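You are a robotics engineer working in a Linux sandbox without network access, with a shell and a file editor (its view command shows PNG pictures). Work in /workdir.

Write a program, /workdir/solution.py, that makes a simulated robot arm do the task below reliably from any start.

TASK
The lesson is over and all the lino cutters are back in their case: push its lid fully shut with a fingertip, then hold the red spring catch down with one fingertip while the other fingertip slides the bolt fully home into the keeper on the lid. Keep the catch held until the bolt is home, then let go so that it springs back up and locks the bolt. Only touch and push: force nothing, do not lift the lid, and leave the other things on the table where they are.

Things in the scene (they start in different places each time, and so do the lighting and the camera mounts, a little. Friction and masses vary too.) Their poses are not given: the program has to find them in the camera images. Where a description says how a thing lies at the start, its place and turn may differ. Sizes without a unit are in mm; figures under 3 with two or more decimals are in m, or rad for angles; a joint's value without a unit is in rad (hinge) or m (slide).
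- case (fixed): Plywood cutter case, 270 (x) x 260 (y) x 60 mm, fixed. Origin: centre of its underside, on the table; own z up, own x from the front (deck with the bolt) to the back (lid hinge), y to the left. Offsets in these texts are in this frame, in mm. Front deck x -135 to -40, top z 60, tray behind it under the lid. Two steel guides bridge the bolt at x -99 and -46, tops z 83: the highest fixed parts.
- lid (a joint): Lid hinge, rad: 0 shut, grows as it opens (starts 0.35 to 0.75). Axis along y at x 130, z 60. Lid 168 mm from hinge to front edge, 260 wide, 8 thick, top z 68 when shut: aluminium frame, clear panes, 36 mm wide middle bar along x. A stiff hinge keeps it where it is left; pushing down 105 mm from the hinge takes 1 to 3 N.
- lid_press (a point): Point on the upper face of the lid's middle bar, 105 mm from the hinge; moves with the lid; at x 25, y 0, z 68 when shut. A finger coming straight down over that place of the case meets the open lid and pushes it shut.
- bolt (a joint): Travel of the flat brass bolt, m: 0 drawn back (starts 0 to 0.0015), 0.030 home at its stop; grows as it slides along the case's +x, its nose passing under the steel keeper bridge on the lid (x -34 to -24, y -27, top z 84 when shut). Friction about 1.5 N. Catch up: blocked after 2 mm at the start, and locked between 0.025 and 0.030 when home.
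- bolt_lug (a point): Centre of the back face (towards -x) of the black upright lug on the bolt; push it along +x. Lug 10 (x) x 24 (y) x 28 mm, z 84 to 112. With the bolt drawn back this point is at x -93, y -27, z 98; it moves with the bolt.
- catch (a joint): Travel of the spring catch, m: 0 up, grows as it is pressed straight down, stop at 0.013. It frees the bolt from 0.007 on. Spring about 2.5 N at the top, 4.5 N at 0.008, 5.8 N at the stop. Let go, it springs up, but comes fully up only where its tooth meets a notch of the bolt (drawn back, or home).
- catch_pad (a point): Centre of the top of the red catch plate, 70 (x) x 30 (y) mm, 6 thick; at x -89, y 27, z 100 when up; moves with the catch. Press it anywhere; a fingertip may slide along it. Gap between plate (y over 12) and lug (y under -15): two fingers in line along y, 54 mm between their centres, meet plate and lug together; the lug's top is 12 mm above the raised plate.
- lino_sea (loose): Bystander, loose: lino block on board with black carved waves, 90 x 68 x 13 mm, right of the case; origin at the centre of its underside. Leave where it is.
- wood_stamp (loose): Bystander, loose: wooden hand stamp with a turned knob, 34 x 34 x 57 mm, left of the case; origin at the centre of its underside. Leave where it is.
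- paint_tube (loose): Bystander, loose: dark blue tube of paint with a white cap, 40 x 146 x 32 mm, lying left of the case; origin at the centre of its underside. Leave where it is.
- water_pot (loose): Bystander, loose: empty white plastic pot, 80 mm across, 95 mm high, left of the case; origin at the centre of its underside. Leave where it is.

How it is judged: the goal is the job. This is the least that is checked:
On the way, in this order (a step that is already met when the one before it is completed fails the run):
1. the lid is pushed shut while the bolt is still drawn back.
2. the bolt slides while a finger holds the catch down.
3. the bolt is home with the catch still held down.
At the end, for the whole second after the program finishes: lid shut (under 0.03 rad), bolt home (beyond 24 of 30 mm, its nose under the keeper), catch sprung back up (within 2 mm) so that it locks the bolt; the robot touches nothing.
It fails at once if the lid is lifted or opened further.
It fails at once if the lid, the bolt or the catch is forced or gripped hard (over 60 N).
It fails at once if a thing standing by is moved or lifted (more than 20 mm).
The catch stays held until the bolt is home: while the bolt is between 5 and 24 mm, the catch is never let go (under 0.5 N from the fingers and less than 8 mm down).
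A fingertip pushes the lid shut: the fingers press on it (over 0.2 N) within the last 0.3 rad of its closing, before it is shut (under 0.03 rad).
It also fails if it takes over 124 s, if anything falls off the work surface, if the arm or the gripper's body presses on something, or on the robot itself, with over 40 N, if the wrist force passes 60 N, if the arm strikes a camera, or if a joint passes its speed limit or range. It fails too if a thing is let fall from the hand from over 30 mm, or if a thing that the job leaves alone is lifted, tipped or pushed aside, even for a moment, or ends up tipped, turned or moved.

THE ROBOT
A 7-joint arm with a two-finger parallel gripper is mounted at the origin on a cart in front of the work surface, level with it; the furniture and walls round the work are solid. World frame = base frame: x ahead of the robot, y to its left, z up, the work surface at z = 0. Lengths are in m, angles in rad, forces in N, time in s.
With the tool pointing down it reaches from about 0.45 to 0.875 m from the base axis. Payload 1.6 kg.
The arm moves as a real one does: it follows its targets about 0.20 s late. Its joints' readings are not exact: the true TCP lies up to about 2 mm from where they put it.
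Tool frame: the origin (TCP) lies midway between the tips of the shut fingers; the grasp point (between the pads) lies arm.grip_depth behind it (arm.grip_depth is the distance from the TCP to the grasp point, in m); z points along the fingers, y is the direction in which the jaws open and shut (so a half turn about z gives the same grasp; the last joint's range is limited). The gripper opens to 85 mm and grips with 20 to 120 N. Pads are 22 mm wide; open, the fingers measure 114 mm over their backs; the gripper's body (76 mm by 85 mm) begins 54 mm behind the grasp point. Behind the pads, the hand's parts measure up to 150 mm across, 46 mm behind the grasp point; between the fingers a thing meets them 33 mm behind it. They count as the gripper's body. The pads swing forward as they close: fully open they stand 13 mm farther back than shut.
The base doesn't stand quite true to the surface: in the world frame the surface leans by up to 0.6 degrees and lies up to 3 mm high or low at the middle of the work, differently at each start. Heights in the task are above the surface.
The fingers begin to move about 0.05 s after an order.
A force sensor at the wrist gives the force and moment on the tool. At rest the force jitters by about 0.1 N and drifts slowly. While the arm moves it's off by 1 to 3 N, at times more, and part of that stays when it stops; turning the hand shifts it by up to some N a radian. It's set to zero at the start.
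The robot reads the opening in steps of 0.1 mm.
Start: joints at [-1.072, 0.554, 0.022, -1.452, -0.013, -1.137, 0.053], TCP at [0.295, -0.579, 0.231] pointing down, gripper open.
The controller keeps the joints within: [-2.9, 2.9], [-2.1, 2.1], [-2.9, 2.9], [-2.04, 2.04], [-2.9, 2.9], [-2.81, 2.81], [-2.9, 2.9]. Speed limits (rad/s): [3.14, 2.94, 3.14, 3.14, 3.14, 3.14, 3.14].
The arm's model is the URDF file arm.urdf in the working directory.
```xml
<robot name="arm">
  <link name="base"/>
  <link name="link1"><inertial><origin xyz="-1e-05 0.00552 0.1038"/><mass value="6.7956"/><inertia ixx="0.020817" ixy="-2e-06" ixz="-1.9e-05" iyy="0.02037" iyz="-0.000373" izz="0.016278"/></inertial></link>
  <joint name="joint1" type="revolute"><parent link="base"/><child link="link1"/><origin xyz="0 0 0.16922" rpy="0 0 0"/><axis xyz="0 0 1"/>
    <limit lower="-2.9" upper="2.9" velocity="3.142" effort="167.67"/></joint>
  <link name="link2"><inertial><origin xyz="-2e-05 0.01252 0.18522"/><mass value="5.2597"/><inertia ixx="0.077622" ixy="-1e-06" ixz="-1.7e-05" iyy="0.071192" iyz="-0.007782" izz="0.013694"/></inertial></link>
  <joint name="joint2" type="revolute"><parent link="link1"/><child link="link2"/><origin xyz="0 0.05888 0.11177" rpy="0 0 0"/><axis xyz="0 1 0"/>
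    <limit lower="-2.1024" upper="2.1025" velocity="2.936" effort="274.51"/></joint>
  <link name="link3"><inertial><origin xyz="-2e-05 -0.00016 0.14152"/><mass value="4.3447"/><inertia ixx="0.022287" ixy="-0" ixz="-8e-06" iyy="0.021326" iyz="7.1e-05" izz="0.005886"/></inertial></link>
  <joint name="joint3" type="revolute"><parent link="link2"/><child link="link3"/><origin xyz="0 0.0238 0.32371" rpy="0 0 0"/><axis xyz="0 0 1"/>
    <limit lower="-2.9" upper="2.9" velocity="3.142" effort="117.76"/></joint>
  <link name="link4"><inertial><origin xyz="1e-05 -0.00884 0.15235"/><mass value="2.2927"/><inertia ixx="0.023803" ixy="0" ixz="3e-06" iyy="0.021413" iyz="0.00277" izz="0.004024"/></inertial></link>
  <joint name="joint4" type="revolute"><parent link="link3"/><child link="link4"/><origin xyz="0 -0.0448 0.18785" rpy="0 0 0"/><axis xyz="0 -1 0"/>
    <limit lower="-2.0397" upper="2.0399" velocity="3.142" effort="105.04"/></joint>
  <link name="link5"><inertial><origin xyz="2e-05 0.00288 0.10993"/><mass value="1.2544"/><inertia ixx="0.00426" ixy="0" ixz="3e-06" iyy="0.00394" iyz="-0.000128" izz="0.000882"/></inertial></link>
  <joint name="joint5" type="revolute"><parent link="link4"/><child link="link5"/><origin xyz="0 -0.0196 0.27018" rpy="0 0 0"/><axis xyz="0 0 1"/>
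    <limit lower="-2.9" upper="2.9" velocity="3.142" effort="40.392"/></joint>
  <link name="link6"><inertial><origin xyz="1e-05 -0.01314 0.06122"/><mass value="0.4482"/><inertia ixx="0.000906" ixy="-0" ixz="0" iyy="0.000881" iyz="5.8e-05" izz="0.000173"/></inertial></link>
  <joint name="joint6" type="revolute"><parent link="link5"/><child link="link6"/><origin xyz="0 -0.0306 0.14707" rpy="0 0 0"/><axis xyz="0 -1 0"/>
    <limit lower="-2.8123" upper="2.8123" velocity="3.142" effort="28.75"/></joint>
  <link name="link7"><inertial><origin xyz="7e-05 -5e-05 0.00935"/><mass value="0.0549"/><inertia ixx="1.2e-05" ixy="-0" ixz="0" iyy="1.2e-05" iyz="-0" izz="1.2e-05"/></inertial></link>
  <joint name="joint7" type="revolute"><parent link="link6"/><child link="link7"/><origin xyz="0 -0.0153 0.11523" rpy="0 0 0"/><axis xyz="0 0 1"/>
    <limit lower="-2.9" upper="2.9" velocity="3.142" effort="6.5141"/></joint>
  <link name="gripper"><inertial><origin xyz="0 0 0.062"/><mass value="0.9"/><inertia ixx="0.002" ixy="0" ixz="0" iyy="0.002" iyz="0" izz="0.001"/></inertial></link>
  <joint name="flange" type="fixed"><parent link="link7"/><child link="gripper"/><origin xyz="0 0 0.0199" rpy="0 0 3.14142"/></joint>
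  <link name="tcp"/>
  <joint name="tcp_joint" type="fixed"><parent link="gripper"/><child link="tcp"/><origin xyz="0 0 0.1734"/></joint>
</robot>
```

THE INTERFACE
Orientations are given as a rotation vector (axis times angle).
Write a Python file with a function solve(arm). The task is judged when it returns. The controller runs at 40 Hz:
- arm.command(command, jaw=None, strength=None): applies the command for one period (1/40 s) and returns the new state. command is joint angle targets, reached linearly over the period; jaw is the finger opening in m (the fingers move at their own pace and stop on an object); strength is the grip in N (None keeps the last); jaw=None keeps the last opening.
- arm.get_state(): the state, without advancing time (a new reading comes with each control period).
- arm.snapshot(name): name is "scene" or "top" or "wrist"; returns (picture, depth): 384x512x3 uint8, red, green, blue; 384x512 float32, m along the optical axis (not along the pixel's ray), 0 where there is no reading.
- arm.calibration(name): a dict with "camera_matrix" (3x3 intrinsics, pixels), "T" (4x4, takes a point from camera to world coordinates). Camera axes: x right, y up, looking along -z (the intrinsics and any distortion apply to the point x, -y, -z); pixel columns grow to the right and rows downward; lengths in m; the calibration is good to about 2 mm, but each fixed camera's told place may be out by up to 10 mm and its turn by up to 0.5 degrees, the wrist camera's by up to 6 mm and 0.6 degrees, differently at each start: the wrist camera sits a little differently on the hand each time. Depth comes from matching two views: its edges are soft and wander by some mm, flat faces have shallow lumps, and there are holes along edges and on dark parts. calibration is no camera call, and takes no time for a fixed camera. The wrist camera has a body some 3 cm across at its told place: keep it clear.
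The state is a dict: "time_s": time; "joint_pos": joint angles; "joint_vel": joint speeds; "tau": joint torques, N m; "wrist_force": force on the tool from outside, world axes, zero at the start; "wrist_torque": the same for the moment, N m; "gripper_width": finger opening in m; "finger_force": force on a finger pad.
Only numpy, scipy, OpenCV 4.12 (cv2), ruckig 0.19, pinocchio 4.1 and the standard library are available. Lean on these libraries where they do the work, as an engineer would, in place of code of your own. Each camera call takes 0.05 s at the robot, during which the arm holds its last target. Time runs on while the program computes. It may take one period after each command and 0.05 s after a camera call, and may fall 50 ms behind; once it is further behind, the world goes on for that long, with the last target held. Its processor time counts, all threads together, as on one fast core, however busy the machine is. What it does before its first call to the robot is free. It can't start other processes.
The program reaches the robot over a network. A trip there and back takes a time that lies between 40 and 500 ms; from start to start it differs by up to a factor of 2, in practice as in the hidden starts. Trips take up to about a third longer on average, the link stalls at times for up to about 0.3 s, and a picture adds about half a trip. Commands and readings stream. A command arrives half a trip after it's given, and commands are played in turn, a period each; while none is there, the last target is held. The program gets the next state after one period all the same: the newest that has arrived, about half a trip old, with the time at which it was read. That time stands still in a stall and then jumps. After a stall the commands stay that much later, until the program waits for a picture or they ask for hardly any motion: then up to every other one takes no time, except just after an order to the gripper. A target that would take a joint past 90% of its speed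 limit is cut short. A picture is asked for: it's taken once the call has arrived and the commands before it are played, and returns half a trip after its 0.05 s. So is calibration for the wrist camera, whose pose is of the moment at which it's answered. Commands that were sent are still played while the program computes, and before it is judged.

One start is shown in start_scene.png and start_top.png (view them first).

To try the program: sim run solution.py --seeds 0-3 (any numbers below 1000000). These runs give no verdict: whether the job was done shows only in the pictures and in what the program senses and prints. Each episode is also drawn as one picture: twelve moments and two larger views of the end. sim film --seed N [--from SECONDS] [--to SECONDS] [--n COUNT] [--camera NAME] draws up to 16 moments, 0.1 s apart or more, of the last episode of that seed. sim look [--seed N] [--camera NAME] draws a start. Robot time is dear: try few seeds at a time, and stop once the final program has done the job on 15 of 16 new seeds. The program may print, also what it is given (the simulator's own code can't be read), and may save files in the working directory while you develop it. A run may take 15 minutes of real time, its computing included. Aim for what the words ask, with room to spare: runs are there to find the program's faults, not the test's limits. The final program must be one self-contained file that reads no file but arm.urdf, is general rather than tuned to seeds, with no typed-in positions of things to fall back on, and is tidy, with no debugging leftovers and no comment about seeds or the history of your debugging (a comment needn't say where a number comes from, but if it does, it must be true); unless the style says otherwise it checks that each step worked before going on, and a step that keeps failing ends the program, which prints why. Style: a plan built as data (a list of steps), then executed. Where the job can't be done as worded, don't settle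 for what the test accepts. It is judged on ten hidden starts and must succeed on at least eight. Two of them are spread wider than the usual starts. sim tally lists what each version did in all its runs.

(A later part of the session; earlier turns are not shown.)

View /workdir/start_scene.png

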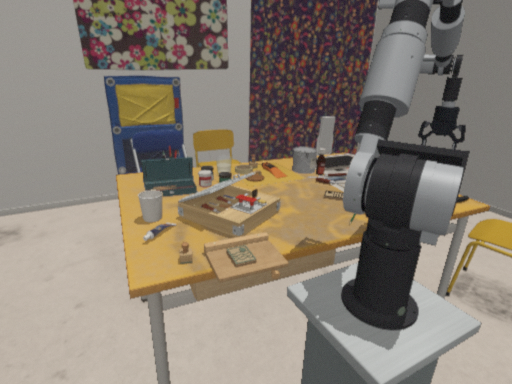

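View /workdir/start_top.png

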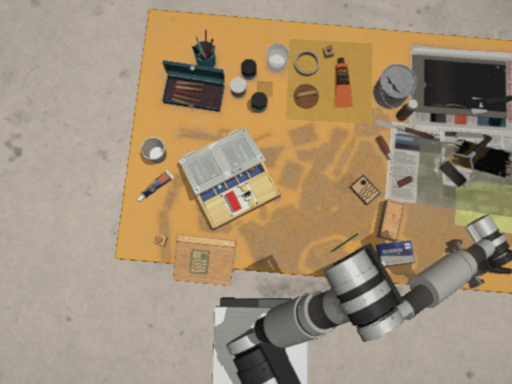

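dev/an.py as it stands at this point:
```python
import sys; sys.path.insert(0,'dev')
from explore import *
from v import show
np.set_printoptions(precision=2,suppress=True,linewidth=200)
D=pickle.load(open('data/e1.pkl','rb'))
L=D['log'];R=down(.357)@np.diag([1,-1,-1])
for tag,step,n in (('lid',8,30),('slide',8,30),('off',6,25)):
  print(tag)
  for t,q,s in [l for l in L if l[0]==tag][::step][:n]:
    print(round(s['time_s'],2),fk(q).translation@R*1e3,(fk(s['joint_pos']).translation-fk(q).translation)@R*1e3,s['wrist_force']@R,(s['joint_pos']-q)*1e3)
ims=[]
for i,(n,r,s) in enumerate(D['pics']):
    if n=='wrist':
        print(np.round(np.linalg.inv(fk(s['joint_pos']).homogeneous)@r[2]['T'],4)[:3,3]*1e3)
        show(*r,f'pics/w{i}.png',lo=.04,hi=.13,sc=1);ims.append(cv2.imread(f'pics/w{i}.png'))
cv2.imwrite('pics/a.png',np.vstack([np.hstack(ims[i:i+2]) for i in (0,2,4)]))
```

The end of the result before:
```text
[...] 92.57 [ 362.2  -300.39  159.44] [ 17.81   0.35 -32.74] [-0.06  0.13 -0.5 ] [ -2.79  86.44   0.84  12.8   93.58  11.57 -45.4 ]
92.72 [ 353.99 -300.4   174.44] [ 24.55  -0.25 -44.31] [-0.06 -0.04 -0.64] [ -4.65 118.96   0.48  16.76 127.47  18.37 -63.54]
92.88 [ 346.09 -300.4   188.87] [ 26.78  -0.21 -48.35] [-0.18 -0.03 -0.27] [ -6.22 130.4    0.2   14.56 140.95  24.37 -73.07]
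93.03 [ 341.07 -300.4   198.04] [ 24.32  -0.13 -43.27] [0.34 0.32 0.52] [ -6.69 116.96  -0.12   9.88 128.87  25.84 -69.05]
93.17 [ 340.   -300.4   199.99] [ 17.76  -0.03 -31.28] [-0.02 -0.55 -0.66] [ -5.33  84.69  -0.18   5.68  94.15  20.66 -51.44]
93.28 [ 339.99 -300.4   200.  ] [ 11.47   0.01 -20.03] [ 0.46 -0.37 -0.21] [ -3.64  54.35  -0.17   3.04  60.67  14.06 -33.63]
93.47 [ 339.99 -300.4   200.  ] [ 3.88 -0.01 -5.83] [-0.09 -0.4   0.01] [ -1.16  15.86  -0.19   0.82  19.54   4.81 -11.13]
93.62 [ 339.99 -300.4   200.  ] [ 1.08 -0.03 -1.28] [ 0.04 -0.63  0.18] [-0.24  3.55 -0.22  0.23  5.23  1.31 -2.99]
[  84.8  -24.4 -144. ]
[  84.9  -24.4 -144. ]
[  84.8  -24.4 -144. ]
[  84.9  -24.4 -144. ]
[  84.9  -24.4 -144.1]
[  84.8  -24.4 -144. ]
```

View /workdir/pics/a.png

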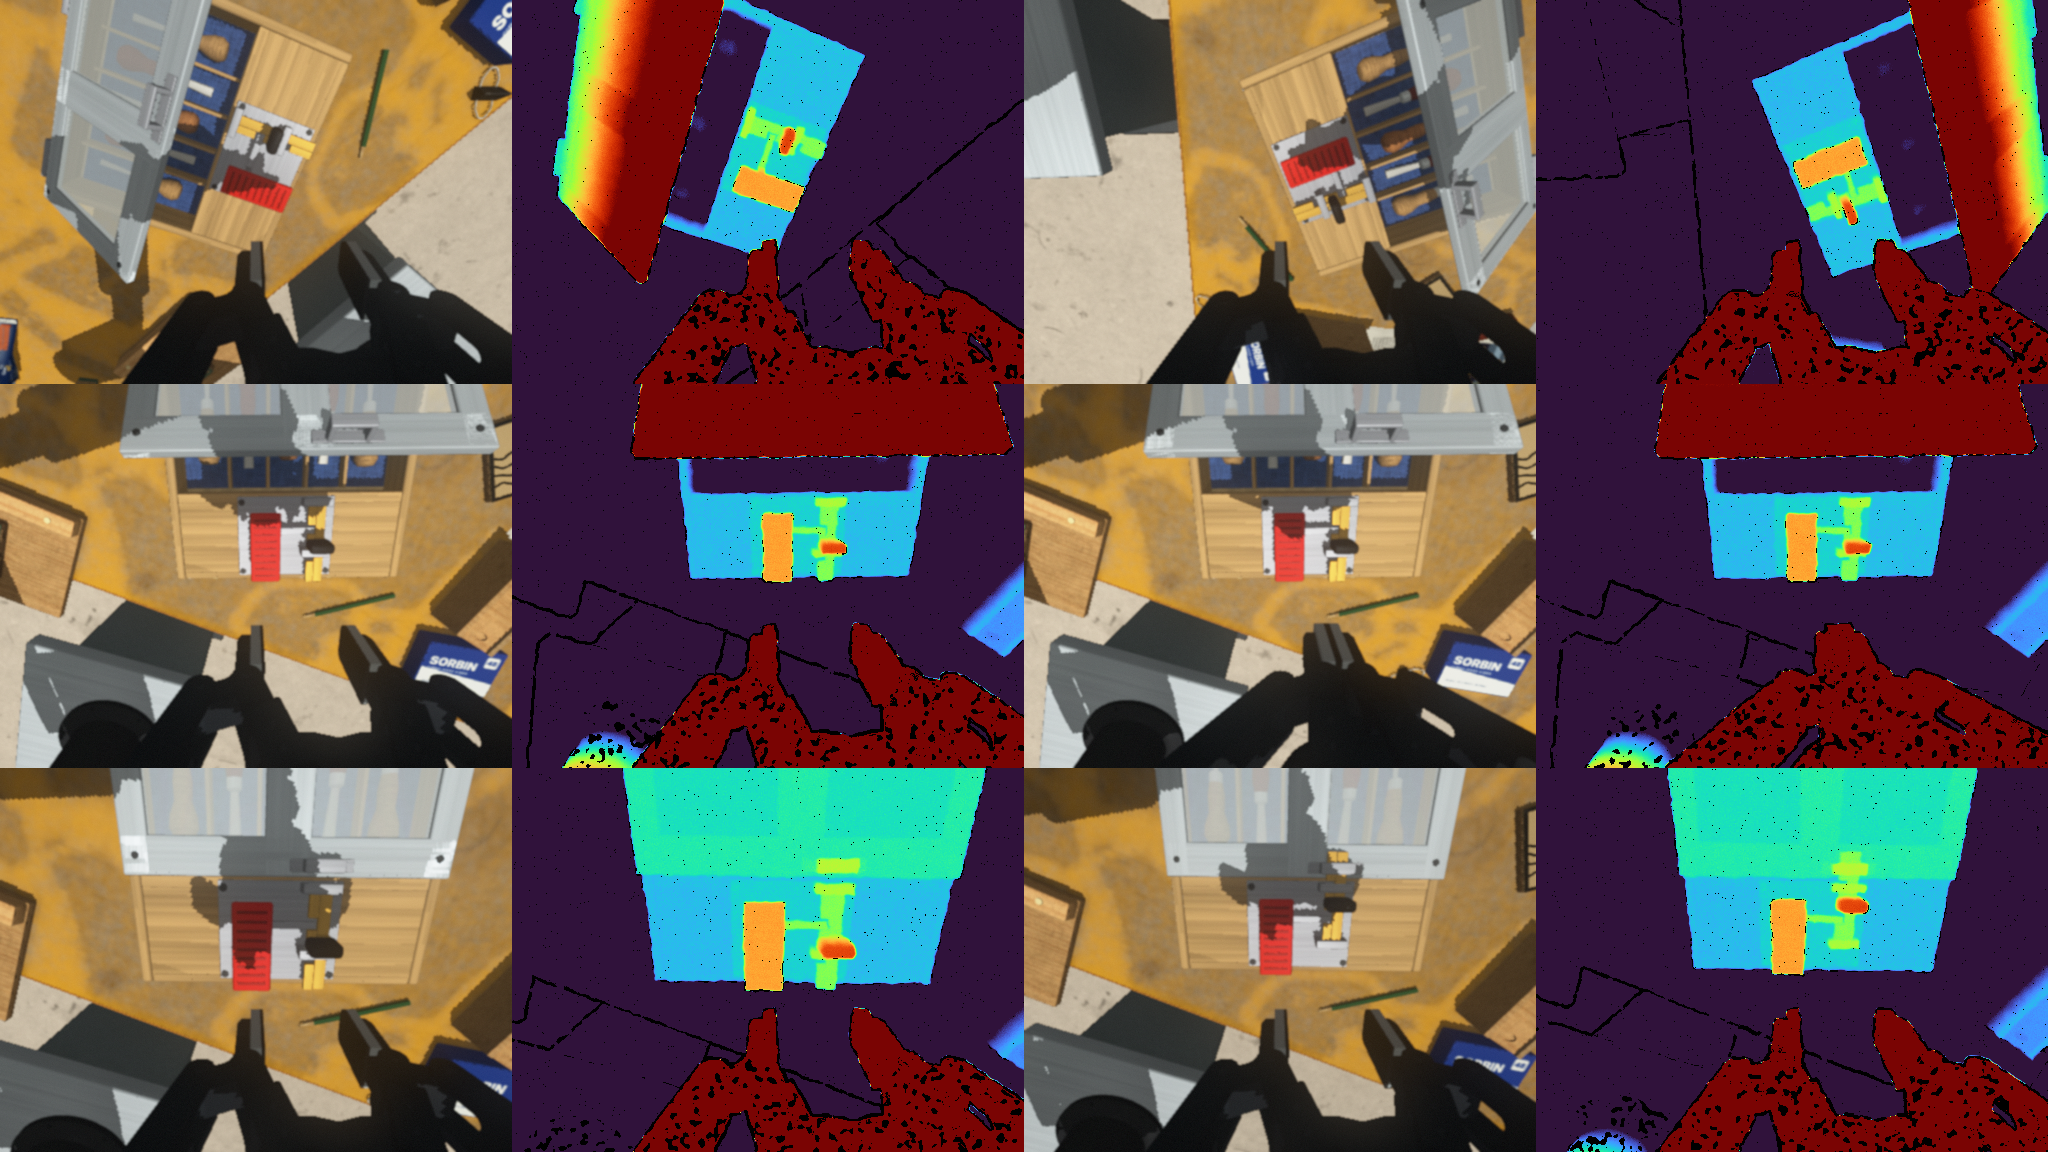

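```bash
cd /workdir; cat > solution.py <<'E'
"""Shut the cutter case's lid, then bolt it while holding the spring catch down.

The cameras place the case; touch finds the three hard stops (lid shut, catch
down, bolt home). The job is the list PLAN at the end of the file. Each step
checks its own result and raises StepFailed if it is not as it should be.
"""
from collections import Counter
from dataclasses import dataclass, field
from typing import Callable

import cv2
import numpy as np
import pinocchio as pin
import ruckig
from scipy.spatial.transform import Rotation

PERIOD = 1 / 40
TRIES = 3
X, Y, Z, YAW, ELBOW = range(5)  # a hand pose; the tool always points down

# The case, in its own frame.
DECK_Z = 0.060
HINGE_X = 0.130
LID_THICKNESS = 0.008
LID_PRESS_RADIUS = 0.105
CATCH = np.array([-0.089, 0.027, 0.100])
CATCH_SIZE = np.array([0.030, 0.070])
CATCH_TRAVEL = 0.013
LUG_BACK_X = -0.093
LUG_THICKNESS = 0.010
BOLT_TRAVEL = 0.030
# Its outline from above: an x range, a y range, and the range of heights there.
CASE_OUTLINE = [
    ((-0.130, -0.045), (0.065, 0.125), (0.042, 0.078)),     # deck, left
    ((-0.130, -0.045), (-0.125, -0.065), (0.042, 0.078)),   # deck, right
    ((0.040, 0.120), (-0.125, 0.125), (0.055, 0.230)),      # lid
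    ((-0.165, -0.142), (-0.125, 0.125), (-0.030, 0.042)),   # table in front
    ((-0.130, 0.120), (0.138, 0.160), (-0.030, 0.042)),     # table to the left
    ((-0.130, 0.120), (-0.160, -0.138), (-0.030, 0.042)),   # table to the right
]

# The hand.
PAD_HALF_WIDTH = 0.011
STRADDLE_JAW = 0.046        # one fingertip over the catch, one in line with the lug
STRADDLE_SETBACK = 0.003    # the fingertips stand this far behind the TCP at that opening
ELBOW_SWINGS = (-1.0, -1.2, -1.4)   # joint 3; swung aside, the arm reaches closer in
FORCE_LIMIT = 35.0
STOP_FORCE = 6.0            # a rise of this much means a hard stop

# Places for the TCP, in the case's frame.
TRAVEL_Z = 0.320
VIEW_Z = 0.230
VIEW_OFFSET = np.array([-0.025, -0.027, 0.0])   # from the catch; turns with the hand
ARC_START, ARC_END = 1.0, 0.12                  # lid angles
BEHIND_LUG_X = LUG_BACK_X - PAD_HALF_WIDTH - 0.008
BOLT_HOME_X = LUG_BACK_X - PAD_HALF_WIDTH + BOLT_TRAVEL
LID_SHUT_Z = DECK_Z + LID_THICKNESS
CATCH_UP_Z = CATCH[Z] - STRADDLE_SETBACK
CATCH_STOP_Z = CATCH_UP_Z - CATCH_TRAVEL
CATCH_HELD_Z = CATCH_STOP_Z + 0.0025


class StepFailed(Exception):
    """A step did not have the result it should have."""


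def require(condition, why):
    if not condition:
        raise StepFailed(why)


def about_z(angle):
    return Rotation.from_euler("z", angle).as_matrix()


@dataclass
class Frame:
    """An upright frame in the world."""
    origin: np.ndarray
    yaw: float

    @classmethod
    def from_catch(cls, centre, yaw):
        return cls(centre - about_z(yaw) @ CATCH, yaw)

    def axis(self, index):
        return about_z(self.yaw)[:, index]

    def to_world(self, point):
        return self.origin + about_z(self.yaw) @ point

    def to_local(self, points):
        return (points - self.origin) @ about_z(self.yaw)


# ---------------------------------------------------------------- motion

def profile(start, goal, speed, acceleration):
    """Samples, a period apart, of a smooth straight move from rest to rest."""
    count = len(start)
    request = ruckig.InputParameter(count)
    request.current_position, request.target_position = list(start), list(goal)
    request.max_velocity = list(speed)
    request.max_acceleration = list(acceleration)
    request.max_jerk = [5 * a for a in acceleration]
    request.synchronization = ruckig.Synchronization.Phase
    path = ruckig.Trajectory(count)
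    ruckig.Ruckig(count).calculate(request, path)
    times = np.arange(PERIOD, path.duration + PERIOD, PERIOD)
    return [np.array(path.at_time(min(t, path.duration))[0]) for t in times]


class Robot:
    """Moves the downward-pointing hand through poses (x, y, z, yaw, elbow)."""

    SOLVED_JOINTS = [0, 1, 3, 4, 5, 6]

    def __init__(self, arm):
        self.model = pin.buildModelFromUrdf("arm.urdf")
        self.data = self.model.createData()
        self.tcp = self.model.getFrameId("tcp")
        self.arm = arm
        self.state = arm.get_state()
        self.joints = np.array(self.state["joint_pos"])
        hand = self.forward(self.joints)
        yaw = np.arctan2(hand.rotation[1, 0], hand.rotation[0, 0])
        self.target = np.r_[hand.translation, yaw, self.joints[2]]

    @property
    def time(self):
        return self.state["time_s"]

    @property
    def force(self):
        return np.array(self.state["wrist_force"])

    @property
    def position(self):
        return self.forward(np.array(self.state["joint_pos"])).translation

    def forward(self, joints):
        pin.framesForwardKinematics(self.model, self.data, joints)
        return self.data.oMf[self.tcp].copy()

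    def inverse(self, pose, guess):
        """Joint angles for the pose, near the guess; None if it is out of reach."""
        goal = pin.SE3(Rotation.from_euler("xz", [np.pi, pose[YAW]]).as_matrix(), pose[:3])
        joints = guess.copy()
        joints[2] = pose[ELBOW]
        for _ in range(50):
            error = pin.log6(self.forward(joints).actInv(goal)).vector
            if np.abs(error).max() < 1e-6:
                in_range = np.all(np.abs(joints) < self.model.upperPositionLimit - 0.03)
                return joints if in_range else None
            jacobian = pin.computeFrameJacobian(self.model, self.data, joints, self.tcp)
            step = np.linalg.lstsq(jacobian[:, self.SOLVED_JOINTS], error, rcond=1e-4)[0]
            joints[self.SOLVED_JOINTS] += step * 0.3 / max(0.3, np.abs(step).max())
        return None

    def hold(self, jaw=None):
        self.state = self.arm.command(self.joints, jaw=jaw)

    def advance(self, pose):
        """Command the pose for one period."""
        joints = self.inverse(pose, self.joints)
        require(joints is not None, "the move leads out of the arm's reach")
        self.joints, self.target = joints, pose
        self.hold()

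    def follow(self, poses, slack):
        """Follow the poses and end within slack of the last, giving way to a large force."""
        start_force = np.linalg.norm(self.force)
        for pose in poses:
            self.advance(pose)
            force = np.linalg.norm(self.force)
            if force > max(FORCE_LIMIT, start_force + STOP_FORCE):
                self.give_way()
                raise StepFailed(f"the hand met a force of {force:.0f} N")
        miss = self.settle()
        require(miss < slack, f"the hand stopped {miss * 1e3:.1f} mm from its target")

    def move(self, pose, speed, slack=0.002):
        self.follow(profile(self.target, pose, [speed] * 3 + [1.0] * 2, [0.5] * 3 + [2.0] * 2), slack)

    def settle(self):
        """Wait for the arm to catch up and rest; returns its distance from the target."""
        start = self.time
        while True:
            self.hold()
            miss = np.linalg.norm(self.position - self.target[:3])
            at_rest = np.abs(self.state["joint_vel"]).max() < 0.006
            waited = self.time - start
            if at_rest and (miss < 0.0004 or waited > 1.5) or waited > 3.0:
                return miss

    def give_way(self):
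        """Take the load off by making the hand's actual place its target."""
        for pose in profile(self.target, np.r_[self.position, self.target[3:]], [0.1] * 5, [1.0] * 5):
            self.advance(pose)
        self.settle()

    def feel(self, direction, reach, leash):
        """Push on until a hard stop is felt, and return the TCP's place there.

        Readings come late, so the target only creeps once it is `leash` ahead
        of them. That bounds the force at the stop however slow the link is.
        """
        start, start_force = self.position, self.force
        ordered, free_at = 0.0, self.time
        while True:
            require(np.linalg.norm(self.force) < FORCE_LIMIT, "the force grew too large")
            if (start_force - self.force) @ direction > STOP_FORCE:
                if self.time - free_at > 0.25:
                    return self.position
                self.hold()
                continue
            require(ordered < reach, "no stop was felt")
            free_at = self.time
            lead = ordered - (self.position - start) @ direction
            step = (0.004 if lead < leash else 0.0003) * PERIOD
            ordered += step
            self.advance(self.target + np.r_[step * direction, 0, 0])


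# ---------------------------------------------------------------- vision

class View:
    """A camera picture with a world point for each pixel (NaN without a depth reading)."""

    def __init__(self, arm, camera):
        self.picture, depth = arm.snapshot(camera)
        calibration = arm.calibration(camera)
        matrix, pose = np.array(calibration["camera_matrix"]), np.array(calibration["T"])
        rows, columns = np.indices(depth.shape)
        pixels = np.dstack([columns, rows, np.ones(depth.shape)])
        self.eye = pose[:3, 3]
        self.rays = pixels @ (pose[:3, :3] @ np.diag([1, -1, -1]) @ np.linalg.inv(matrix)).T
        self.points = self.eye + self.rays * np.where(depth > 0, depth, np.nan)[..., None]

    def red_plates(self):
        """Yields (centre, direction of the long side, size) of red patches at the catch's height."""
        hue, saturation, value = cv2.split(cv2.cvtColor(self.picture, cv2.COLOR_RGB2HSV))
        heights = self.points[..., Z]
        red = ((hue < 8) | (hue > 170)) & (saturation > 90) & (value > 30)
        red &= ~(np.abs(heights - CATCH[Z]) > 0.030)
        red = cv2.morphologyEx(red.astype(np.uint8), cv2.MORPH_CLOSE, np.ones((3, 3)))
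        _, labels, stats, _ = cv2.connectedComponentsWithStats(red)
        for label in 1 + np.flatnonzero(stats[1:, cv2.CC_STAT_AREA] >= 30):
            patch = labels == label
            if np.isfinite(heights[patch]).mean() < 0.3:
                continue
            height, rays = np.nanmedian(heights[patch]), self.rays[patch]
            flat = self.eye[:2] + rays[:, :2] * (height - self.eye[Z]) / rays[:, Z:]
            centre, (side, other_side), degrees = cv2.minAreaRect(flat.astype(np.float32) * 1e3)
            direction = np.radians(degrees if side > other_side else degrees + 90)
            yield np.r_[np.array(centre) / 1e3, height], direction, np.sort([side, other_side]) / 1e3


def within(points, x_range, y_range):
    """Those of the points that lie over a rectangle."""
    x, y = points[:, X], points[:, Y]
    return points[(x > x_range[0]) & (x < x_range[1]) & (y > y_range[0]) & (y < y_range[1])]


def outline_match(points):
    """How well points in a supposed case frame show the case's outline, from 0 to 1."""
    shares = []
    for x_range, y_range, (low, high) in CASE_OUTLINE:
        heights = within(points, x_range, y_range)[:, Z]
        shares.append(np.mean((heights > low) & (heights < high)) if len(heights) > 5 else 0.5)
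    return np.mean(shares)


def search_for_case(view):
    """The red plate and turn about it that best show the case: (match, frame)."""
    best = (0.0, None)
    points = view.points[::2, ::2].reshape(-1, 3)
    for centre, _, size in view.red_plates():
        if np.abs(size - CATCH_SIZE).max() > 0.030:
            continue
        near = points[np.linalg.norm(points - centre, axis=1) < 0.32]
        for yaw in np.radians(np.arange(-180, 180, 3)):
            frame = Frame.from_catch(np.r_[centre[:2], CATCH[Z]], yaw)
            best = max(best, (outline_match(frame.to_local(near)), frame), key=lambda found: found[0])
    return best


def locate_case(view, expected):
    """The case's frame as a close view of the catch shows it."""
    for centre, direction, size in view.red_plates():
        turn = (direction - expected.yaw + np.pi / 2) % np.pi - np.pi / 2
        near = np.linalg.norm(centre - expected.to_world(CATCH)) < 0.06 and abs(turn) < 0.35
        if near and np.abs(size - CATCH_SIZE).max() < 0.006:
            return Frame.from_catch(centre, expected.yaw + turn)
    raise StepFailed("the wrist camera does not see the catch")


def read_mechanism(view, expected):
    """(lid angle, bolt travel, catch travel), from heights above the deck in one close view."""
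    points = locate_case(view, expected).to_local(view.points.reshape(-1, 3))
    sides = points[np.abs(np.abs(points[:, Y]) - 0.090) < 0.025]
    deck = within(sides, (-0.125, -0.055), (-0.120, 0.120))
    deck = deck[np.abs(deck[:, Z] - DECK_Z) < 0.015]
    require(len(deck) > 300, "the wrist camera does not see the deck")
    plane = np.linalg.lstsq(np.c_[deck[:, :2], np.ones(len(deck))], deck[:, Z] - DECK_Z, rcond=None)[0]
    points[:, Z] -= points[:, :2] @ plane[:2] + plane[2]

    lid = within(points, (-0.030, -0.005), (0.030, 0.120))
    catch = within(points, (-0.114, -0.064), (0.019, 0.035))
    lug = within(points, (-0.105, -0.045), (-0.045, -0.009))
    lug = lug[np.abs(lug[:, Z] - 0.112) < 0.006]
    require(min(len(lid), len(catch), len(lug)) > 15, "the wrist camera does not see lid, catch and lug")
    lid_angle = np.median(np.abs(np.arctan2(lid[:, Z] - LID_SHUT_Z, HINGE_X - lid[:, X])))
    bolt_travel = np.mean(np.percentile(lug[:, X], [5, 95])) - LUG_THICKNESS / 2 - LUG_BACK_X
    return lid_angle, bolt_travel, CATCH[Z] - np.median(catch[:, Z])


# ---------------------------------------------------------------- actions

def on_lid(angle):
    """The TCP's place when the edge of the shut fingertips is on the lid's press point."""
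    sin, cos = np.sin(angle), np.cos(angle)
    return np.array([HINGE_X - LID_PRESS_RADIUS * cos + LID_THICKNESS * sin + PAD_HALF_WIDTH,
                     0.0,
                     DECK_Z + LID_PRESS_RADIUS * sin + LID_THICKNESS * cos])


def viewpoint(turn):
    """The TCP's place from which the wrist camera sees the catch, with the hand so turned."""
    return np.r_[CATCH[:2], VIEW_Z] + about_z(turn) @ VIEW_OFFSET


class Job:
    """The actions that the plan is made of, and what they have found out so far."""

    def __init__(self, arm):
        self.arm = arm
        self.robot = Robot(arm)
        self.case = None
        self.elbow = None
        self.sightings = {}
        self.free_force = None

    def pose(self, place, turn=0.0):
        return np.r_[self.case.to_world(place), self.case.yaw + turn, self.elbow]

    def rise(self):
        pose = self.robot.target.copy()
        pose[Z] = TRAVEL_Z
        self.robot.move(pose, 0.2)

    def find_case(self):
        for camera in ("top", "scene", "wrist"):
            match, self.case = search_for_case(View(self.arm, camera))
            if match > 0.75:
                return f"{camera} camera, outline match {match:.2f}"
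        raise StepFailed("no camera shows the case")

    def choose_elbow(self):
        """Take the least swing that reaches all the work, even if it is nearer than it seems."""
        places = np.array([(BEHIND_LUG_X, 0, CATCH_STOP_Z), on_lid(0), on_lid(ARC_START)])
        for self.elbow in ELBOW_SWINGS:
            poses = np.array([self.pose(place) for place in places])
            poses[0, :2] *= 1 - 0.025 / np.linalg.norm(poses[0, :2])
            if all(self.robot.inverse(pose, self.robot.joints) is not None for pose in poses):
                return f"joint 3 at {self.elbow}"
        raise StepFailed("the case is out of reach")

    def move(self, place, speed, turn=0.0, slack=0.002):
        self.robot.move(self.pose(place, turn), speed, slack)

    def sight(self, turn):
        self.move(viewpoint(turn), 0.2, turn)
        self.sightings[self.robot.target[YAW]] = locate_case(View(self.arm, "wrist"), self.case)

    def fix_case(self):
        """Merge the sightings. The camera's mounting error turns with the hand, so it can be solved for."""
        frames = list(self.sightings.values())
        seen = np.array([frame.to_world(CATCH) for frame in frames])
        model = np.vstack([np.c_[np.eye(2), about_z(yaw)[:2, :2]] for yaw in self.sightings])
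        self.sightings = {}
        fit = np.linalg.lstsq(model, seen[:, :2].ravel(), rcond=None)[0]
        misfit = np.abs(model @ fit - seen[:, :2].ravel()).max()
        require(misfit < 0.002, f"the sightings disagree by {misfit * 1e3:.1f} mm")
        self.case = Frame.from_catch(np.r_[fit[:2], seen[:, Z].mean()], np.mean([f.yaw for f in frames]))
        return (f"at {self.case.origin.round(3)}, turned {np.degrees(self.case.yaw):.1f} deg, "
                f"camera off by {np.linalg.norm(fit[2:]) * 1e3:.1f} mm")

    def set_jaw(self, opening):
        start = self.robot.time
        self.robot.hold(opening)
        while abs(self.robot.state["gripper_width"] - opening) > 0.0015:
            require(self.robot.time - start < 3.0, "the fingers do not reach their opening")
            self.robot.hold()

    def swing_lid(self):
        """Follow the press point's arc, so that the fingertip meets the lid at any angle and does not rub."""
        angles = profile([ARC_START], [ARC_END], [0.3], [0.6])
        self.robot.follow([self.pose(on_lid(angle)) for angle, in angles], slack=0.005)

    def push_to_stop(self, axis, sign, stop, tolerance, leash):
        """Feel along an axis of the case for a stop, and correct the case's frame by it."""
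        direction = sign * self.case.axis(axis)
        reach = sign * (stop - self.case.to_local(self.robot.position)[axis]) + tolerance + leash
        error = self.case.to_local(self.robot.feel(direction, reach, leash))[axis] - stop
        require(abs(error) < tolerance, f"the stop is {error * 1e3:+.1f} mm from where it should be")
        self.case.origin += error * self.case.axis(axis)
        return f"stop felt {error * 1e3:+.1f} mm from where expected"

    def hover(self, place, speed):
        """Move to a place in free air and note the force reading there."""
        self.move(place, speed)
        self.free_force = self.robot.force

    def hold_catch(self, place):
        self.move(place, 0.01)
        spring = (self.robot.force - self.free_force)[Z]
        require(1.5 < spring < 10.0, f"{spring:.1f} N is not the catch's spring")
        return f"spring {spring:.1f} N"

    def slide(self, place):
        """Slide along the held catch. Friction makes the hand trail, but it must keep its height."""
        self.move(place, 0.012, slack=0.010)
        depth = CATCH_UP_Z - self.case.to_local(self.robot.position)[Z]
        require(depth > 0.008, f"the catch is only {depth * 1e3:.1f} mm down")
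        return f"catch {depth * 1e3:.1f} mm down"

    def inspect(self, bolt_range):
        """See that the lid is shut, the catch up, and the bolt within its range."""
        lid, bolt, catch = read_mechanism(View(self.arm, "wrist"), self.case)
        reading = f"lid {lid:.3f} rad, bolt {bolt * 1e3:.1f} mm, catch {catch * 1e3:.1f} mm"
        require(lid < 0.02 and catch < 0.002 and bolt_range[0] < bolt < bolt_range[1], reading)
        return reading


# ---------------------------------------------------------------- the plan

@dataclass
class Step:
    name: str
    action: Callable
    arguments: dict = field(default_factory=dict)
    retry_from: str = ""    # the step to go back to on failure; by default this one


SURVEY_TURNS = (-1.5, -0.75, 0.0)

PLAN = [
    Step("rise clear of the table", Job.rise),
    Step("find the case", Job.find_case),
    Step("choose the elbow's swing", Job.choose_elbow, retry_from="find the case"),
    Step("go over the case", Job.move,
         dict(place=(*viewpoint(SURVEY_TURNS[0])[:2], TRAVEL_Z), speed=0.3, turn=SURVEY_TURNS[0])),
    *[Step(f"sight the catch, hand turned {turn}", Job.sight, dict(turn=turn)) for turn in SURVEY_TURNS],
    Step("fix the case's place", Job.fix_case, retry_from="go over the case"),

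    Step("shut the fingers", Job.set_jaw, dict(opening=0.0)),
    Step("go over the lid", Job.move, dict(place=(on_lid(ARC_START)[X], 0, VIEW_Z + 0.02), speed=0.2)),
    Step("lower to the lid's arc", Job.move, dict(place=on_lid(ARC_START), speed=0.1)),
    Step("swing the lid down", Job.swing_lid, retry_from="go over the lid"),
    Step("press the lid shut", Job.push_to_stop,
         dict(axis=Z, sign=-1, stop=LID_SHUT_Z, tolerance=0.012, leash=0.0008), retry_from="go over the lid"),
    Step("leave the lid", Job.move, dict(place=(on_lid(0)[X], 0, 0.14), speed=0.1)),
    Step("part the fingers", Job.set_jaw, dict(opening=STRADDLE_JAW)),
    Step("go to see the lid", Job.move, dict(place=viewpoint(0.0), speed=0.2)),
    Step("check the lid is shut", Job.inspect, dict(bolt_range=(-0.004, 0.005)), retry_from="shut the fingers"),

    Step("hover over the catch", Job.hover, dict(place=(BEHIND_LUG_X, 0, 0.120), speed=0.1)),
    Step("press the catch", Job.move,
         dict(place=(BEHIND_LUG_X, 0, CATCH_STOP_Z + 0.005), speed=0.015), retry_from="hover over the catch"),
    Step("feel the catch's stop", Job.push_to_stop,
         dict(axis=Z, sign=-1, stop=CATCH_STOP_Z, tolerance=0.005, leash=0.0006), retry_from="hover over the catch"),
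    Step("hold the catch just off its stop", Job.hold_catch,
         dict(place=(BEHIND_LUG_X, 0, CATCH_HELD_Z)), retry_from="hover over the catch"),
    Step("slide the bolt", Job.slide, dict(place=(BOLT_HOME_X - 0.004, 0, CATCH_HELD_Z))),
    Step("push the bolt home", Job.push_to_stop,
         dict(axis=X, sign=1, stop=BOLT_HOME_X, tolerance=0.005, leash=0.003)),
    Step("back off the lug", Job.slide, dict(place=(BOLT_HOME_X - 0.008, 0, CATCH_HELD_Z))),
    Step("let the catch up", Job.move, dict(place=(BOLT_HOME_X - 0.008, 0, 0.130), speed=0.025)),
    Step("go to see the bolt", Job.move, dict(place=viewpoint(0.0), speed=0.2)),
    Step("check the case is locked", Job.inspect, dict(bolt_range=(0.027, 0.034)), retry_from="hover over the catch"),
]


def solve(arm):
    job = Job(arm)
    names = [step.name for step in PLAN]
    failures = Counter()
    index = 0
    while index < len(PLAN):
        step = PLAN[index]
        try:
            result = step.action(job, **step.arguments)
        except StepFailed as why:
            failures[step.name] += 1
            print(f"{job.robot.time:5.1f} s  {step.name} FAILED: {why}")
            if failures[step.name] == TRIES:
                print(f"Giving up: '{step.name}' failed {TRIES} times, last because {why}")
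                job.robot.give_way()
                return
            index = names.index(step.retry_from or step.name)
        else:
            if result:
                print(f"{job.robot.time:5.1f} s  {step.name}: {result}")
            index += 1
    print("Done: the lid is shut, the bolt is home and the catch is up.")
E
cat > dev/logged.py <<'E'
import pickle, os, numpy as np, sys, types
mod=types.ModuleType('sol'); sys.modules['sol']=mod
exec(compile(open('solution.py').read(),'solution.py','exec'),mod.__dict__)
class Proxy:
    def __init__(s,a): s.a=a; s.log=[]; s.pics=[]; s.tag=''
    def command(s,q,jaw=None,strength=None):
        r=s.a.command(q,jaw=jaw,strength=strength); s.log.append((s.tag,np.array(q),r)); return r
    def get_state(s): return s.a.get_state()
    def snapshot(s,n): s.p=s.a.snapshot(n); return s.p
    def calibration(s,n):
        c=s.a.calibration(n); s.pics.append((s.tag,n,s.p,c)); return c
def solve(arm):
    p=Proxy(arm); cases=[]
    p.snapshot('scene'); p.calibration('scene')
    for st in mod.PLAN:
        def wrap(f,name):
            def g(job,**k):
                p.tag=name
                try: return f(job,**k)
                finally:
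                    if job.case: cases.append((name,job.case.origin.copy(),job.case.yaw))
            return g
        st.action=wrap(st.action,st.name)
    try: mod.solve(p)
    finally:
        fn=f'data/r_{cases[-1][1][0]:.3f}_{cases[-1][1][1]:.3f}.pkl' if cases else 'data/r_none.pkl'
        pickle.dump(dict(log=p.log,pics=p.pics,cases=cases),open(fn,'wb')); print(fn)
E
cat > dev/off1.py <<'E'
import sys,pickle,time; sys.path.insert(0,'.')
from solution import *
class A:
    def __init__(s,r): s.r=r
    def snapshot(s,n): return s.r[:2]
    def calibration(s,n): return s.r[2]
d=pickle.load(open('data/g0.pkl','rb'))
for n in ('top','scene','wrist'):
    t=time.time();v=View(A((*d[n][0],d[n][1])),n);print(n,search_for_case(v),time.time()-t,list(v.red_plates()))
D=pickle.load(open('data/e1.pkl','rb'))
for i,(n,r,s) in enumerate(D['pics']):
    v=View(A(r),n)
    if n=='top': m,c=search_for_case(v);print(m,c)
    else:
        t=time.time();print(locate_case(v,c),[p[2] for p in v.red_plates()],read_mechanism(v,c),time.time()-t)
E
python dev/off1.py
```

```text
top (np.float64(0.9926355342665154), Frame(origin=array([ 0.57232993, -0.11977831,  0.        ]), yaw=np.float64(-0.2617993877991494))) 0.3255915641784668 [(array([ 0.49335065, -0.07066341,  0.09812382]), np.float64(2.850860683708023), array([0.03019439, 0.06970287]))]
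scene (0.0, None) 0.27924418449401855 [(array([ 0.48018335, -0.07848636,  0.0914265 ]), np.float64(2.8636734180285033), array([0.03666557, 0.1097999 ]))]
wrist (0.0, None) 0.05339527130126953 []
0.9723665973665975 Frame(origin=array([ 0.52407333, -0.11523545,  0.        ]), yaw=np.float64(0.3141592653589793))
Frame(origin=array([ 0.52488575, -0.12380762,  0.00331237]), yaw=np.float64(0.3433106261251502)) [array([0.03008214, 0.06966727])] (np.float64(0.3548688535213435), np.float64(0.0005786608943205013), np.float64(-0.18492359356089635)) 0.03053450584411621
Frame(origin=array([ 0.52794   , -0.12624638,  0.00323211]), yaw=np.float64(0.3382440620198153)) [array([0.03055098, 0.06956388])] (np.float64(0.36157241334715157), np.float64(0.0016060406105340291), np.float64(-0.2095176902868283)) 0.026713848114013672
Frame(origin=array([ 0.52539495, -0.12720548,  0.00340884]), yaw=np.float64(0.33093511627663363)) [array([0.0299353 , 0.06916354])] (np.float64(0.36250372764460037), np.float64(0.0018230484678750936), np.float64(-0.20602327980879762)) 0.026777267456054688
Frame(origin=array([ 0.52528897, -0.12536417,  0.00324542]), yaw=np.float64(0.34657100108967964)) [array([0.02952284, 0.06913445])] (np.float64(0.3575049537181532), np.float64(0.0009517616327551215), np.float64(-0.18688313768925882)) 0.024618864059448242
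Frame(origin=array([ 0.52569377, -0.1259307 ,  0.00338733]), yaw=np.float64(0.34777774595862176)) [array([0.02973886, 0.0690828 ])] (np.float64(0.004594059411427465), np.float64(0.00032720643956263284), np.float64(-0.10682931713507801)) 0.026311874389648438
Frame(origin=array([ 0.52573013, -0.12634546,  0.0034087 ]), yaw=np.float64(0.3410896163550514)) [array([0.02944071, 0.06905869])] (np.float64(0.004504620922268772), np.float64(0.030234312235973865), np.float64(-0.15037569109623902)) 0.026494264602661133
```

```bash
cd /workdir; python - <<'E'
s=open('solution.py').read()
s=s.replace("""        if np.abs(size - CATCH_SIZE).max() > 0.030:
            continue
""","""        if not 0.5 < size[1] / CATCH_SIZE[1] < 2.2:
            continue
""")
s=s.replace("""    sides = points[np.abs(np.abs(points[:, Y]) - 0.090) < 0.025]
""","""    points = points[points[:, Z] < VIEW_Z - 0.030]   # leaves out the fingers
    sides = points[np.abs(np.abs(points[:, Y]) - 0.090) < 0.025]
""")
s=s.replace("np.median(np.abs(np.arctan2(lid[:, Z] - LID_SHUT_Z, HINGE_X - lid[:, X])))","np.median(np.arctan2(lid[:, Z] - LID_SHUT_Z, HINGE_X - lid[:, X]))")
open('solution.py','w').write(s)
E
python dev/off1.py | cut -c1-260; sim run dev/logged.py --seeds 0-2
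```

```text
top (np.float64(0.9926355342665154), Frame(origin=array([ 0.57232993, -0.11977831,  0.        ]), yaw=np.float64(-0.2617993877991494))) 0.08748292922973633 [(array([ 0.49335065, -0.07066341,  0.09812382]), np.float64(2.850860683708023), array([0.03019439, 0.06
scene (np.float64(0.8670713195662056), Frame(origin=array([ 0.55648392, -0.1316674 ,  0.        ]), yaw=np.float64(-0.3141592653589793))) 0.06840658187866211 [(array([ 0.48018335, -0.07848636,  0.0914265 ]), np.float64(2.8636734180285033), array([0.03666557, 0
wrist (0.0, None) 0.0324709415435791 []
0.9723665973665975 Frame(origin=array([ 0.52407333, -0.11523545,  0.        ]), yaw=np.float64(0.3141592653589793))
Frame(origin=array([ 0.52488575, -0.12380762,  0.00331237]), yaw=np.float64(0.3433106261251502)) [array([0.03008214, 0.06966727])] (np.float64(-0.3314593007091424), np.float64(0.0005786608943205013), np.float64(-0.0005533450150795594)) 0.030161619186401367
Frame(origin=array([ 0.52794   , -0.12624638,  0.00323211]), yaw=np.float64(0.3382440620198153)) [array([0.03055098, 0.06956388])] (np.float64(-0.33656447015333896), np.float64(0.0016060406105340291), np.float64(-0.0006564345362266161)) 0.027853012084960938
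Frame(origin=array([ 0.52539495, -0.12720548,  0.00340884]), yaw=np.float64(0.33093511627663363)) [array([0.0299353 , 0.06916354])] (np.float64(-0.33515448571987694), np.float64(0.0018230484678750936), np.float64(-0.0007091833600065128)) 0.029040813446044922
Frame(origin=array([ 0.52528897, -0.12536417,  0.00324542]), yaw=np.float64(0.34657100108967964)) [array([0.02952284, 0.06913445])] (np.float64(-0.3336576992903711), np.float64(0.0009517616327551215), np.float64(-0.0006301402104969267)) 0.026981353759765625
Frame(origin=array([ 0.52569377, -0.1259307 ,  0.00338733]), yaw=np.float64(0.34777774595862176)) [array([0.02973886, 0.0690828 ])] (np.float64(0.0018320761809385855), np.float64(0.00032720643956263284), np.float64(-0.0013358590293246486)) 0.027935504913330078
Frame(origin=array([ 0.52573013, -0.12634546,  0.0034087 ]), yaw=np.float64(0.3410896163550514)) [array([0.02944071, 0.06905869])] (np.float64(0.0014625709231669045), np.float64(0.030234312235973865), np.float64(-0.0006392371650963818)) 0.02745532989501953
seed 0: ran (69.06 s, 0.2 s of it while the program computed)
  peaks (forces smoothed over 0.04 s; joint_speed as a share of its limit): {'wrist_N': 20.95, 'joint_speed': 0.35}
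  printed:
      2.4 s  find the case: top camera, outline match 0.99
      2.4 s  choose the elbow's swing: joint 3 at -1.0
     15.1 s  fix the case's place: at [ 0.57  -0.119  0.006], turned -14.9 deg, camera off by 3.6 mm
     35.9 s  press the lid shut: stop felt -3.7 mm from where expected
     41.0 s  check the lid is shut: lid 0.002 rad, bolt 0.9 mm, catch -0.8 mm
     51.1 s  feel the catch's stop: stop felt +0.8 mm from where expected
     52.7 s  hold the catch just off its stop: spring 4.7 N
     57.1 s  slide the bolt: catch 10.6 mm down
     59.5 s  push the bolt home: stop felt -0.3 mm from where expected
     61.8 s  back off the lug: catch 10.5 mm down
     66.4 s  check the case is locked: lid 0.002 rad, bolt 29.5 mm, catch -0.7 mm
    Done: the lid is shut, the bolt is home and the catch is up.
    data/r_0.570_-0.119.pkl
seed 1: ran (66.85 s, 0.28 s of it while the program computed)
  peaks (forces smoothed over 0.04 s; joint_speed as a share of its limit): {'wrist_N': 22.34, 'joint_speed': 0.36}
  printed:
      2.3 s  find the case: top camera, outline match 0.99
      2.3 s  choose the elbow's swing: joint 3 at -1.0
     15.5 s  fix the case's place: at [0.569 0.141 0.004], turned -3.9 deg, camera off by 4.5 mm
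     35.1 s  press the lid shut: stop felt -4.2 mm from where expected
     40.1 s  check the lid is shut: lid 0.002 rad, bolt 0.1 mm, catch -0.7 mm
     49.2 s  feel the catch's stop: stop felt +1.6 mm from where expected
     50.8 s  hold the catch just off its stop: spring 5.0 N
     55.3 s  slide the bolt: catch 10.7 mm down
     57.9 s  push the bolt home: stop felt +0.6 mm from where expected
     59.8 s  back off the lug: catch 10.5 mm down
     64.3 s  check the case is locked: lid 0.001 rad, bolt 30.2 mm, catch -0.6 mm
    Done: the lid is shut, the bolt is home and the catch is up.
    data/r_0.570_0.141.pkl
seed 2: ran (75.53 s, 0.29 s of it while the program computed)
  peaks (forces smoothed over 0.04 s; joint_speed as a share of its limit): {'wrist_N': 21.5, 'joint_speed': 0.35}
  printed:
      2.7 s  find the case: top camera, outline match 0.98
      2.7 s  choose the elbow's swing: joint 3 at -1.0
     17.2 s  fix the case's place: at [ 0.544 -0.153 -0.   ], turned -33.1 deg, camera off by 4.9 mm
     39.3 s  press the lid shut: stop felt -1.4 mm from where expected
     44.8 s  check the lid is shut: lid 0.001 rad, bolt 0.3 mm, catch -0.7 mm
     56.5 s  feel the catch's stop: stop felt +0.9 mm from where expected
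     58.5 s  hold the catch just off its stop: spring 4.9 N
     62.5 s  slide the bolt: catch 10.7 mm down
     65.4 s  push the bolt home: stop felt +0.4 mm from where expected
     67.4 s  back off the lug: catch 10.5 mm down
     72.4 s  check the case is locked: lid 0.001 rad, bolt 30.0 mm, catch -0.8 mm
    Done: the lid is shut, the bolt is home and the catch is up.
    data/r_0.544_-0.153.pkl
seed 0 drawn, picture: /workdir/pics/film_5_0.png
seed 1 drawn, picture: /workdir/pics/film_5_1.png
seed 2 drawn, picture: /workdir/pics/film_5_2.png
3 run
```

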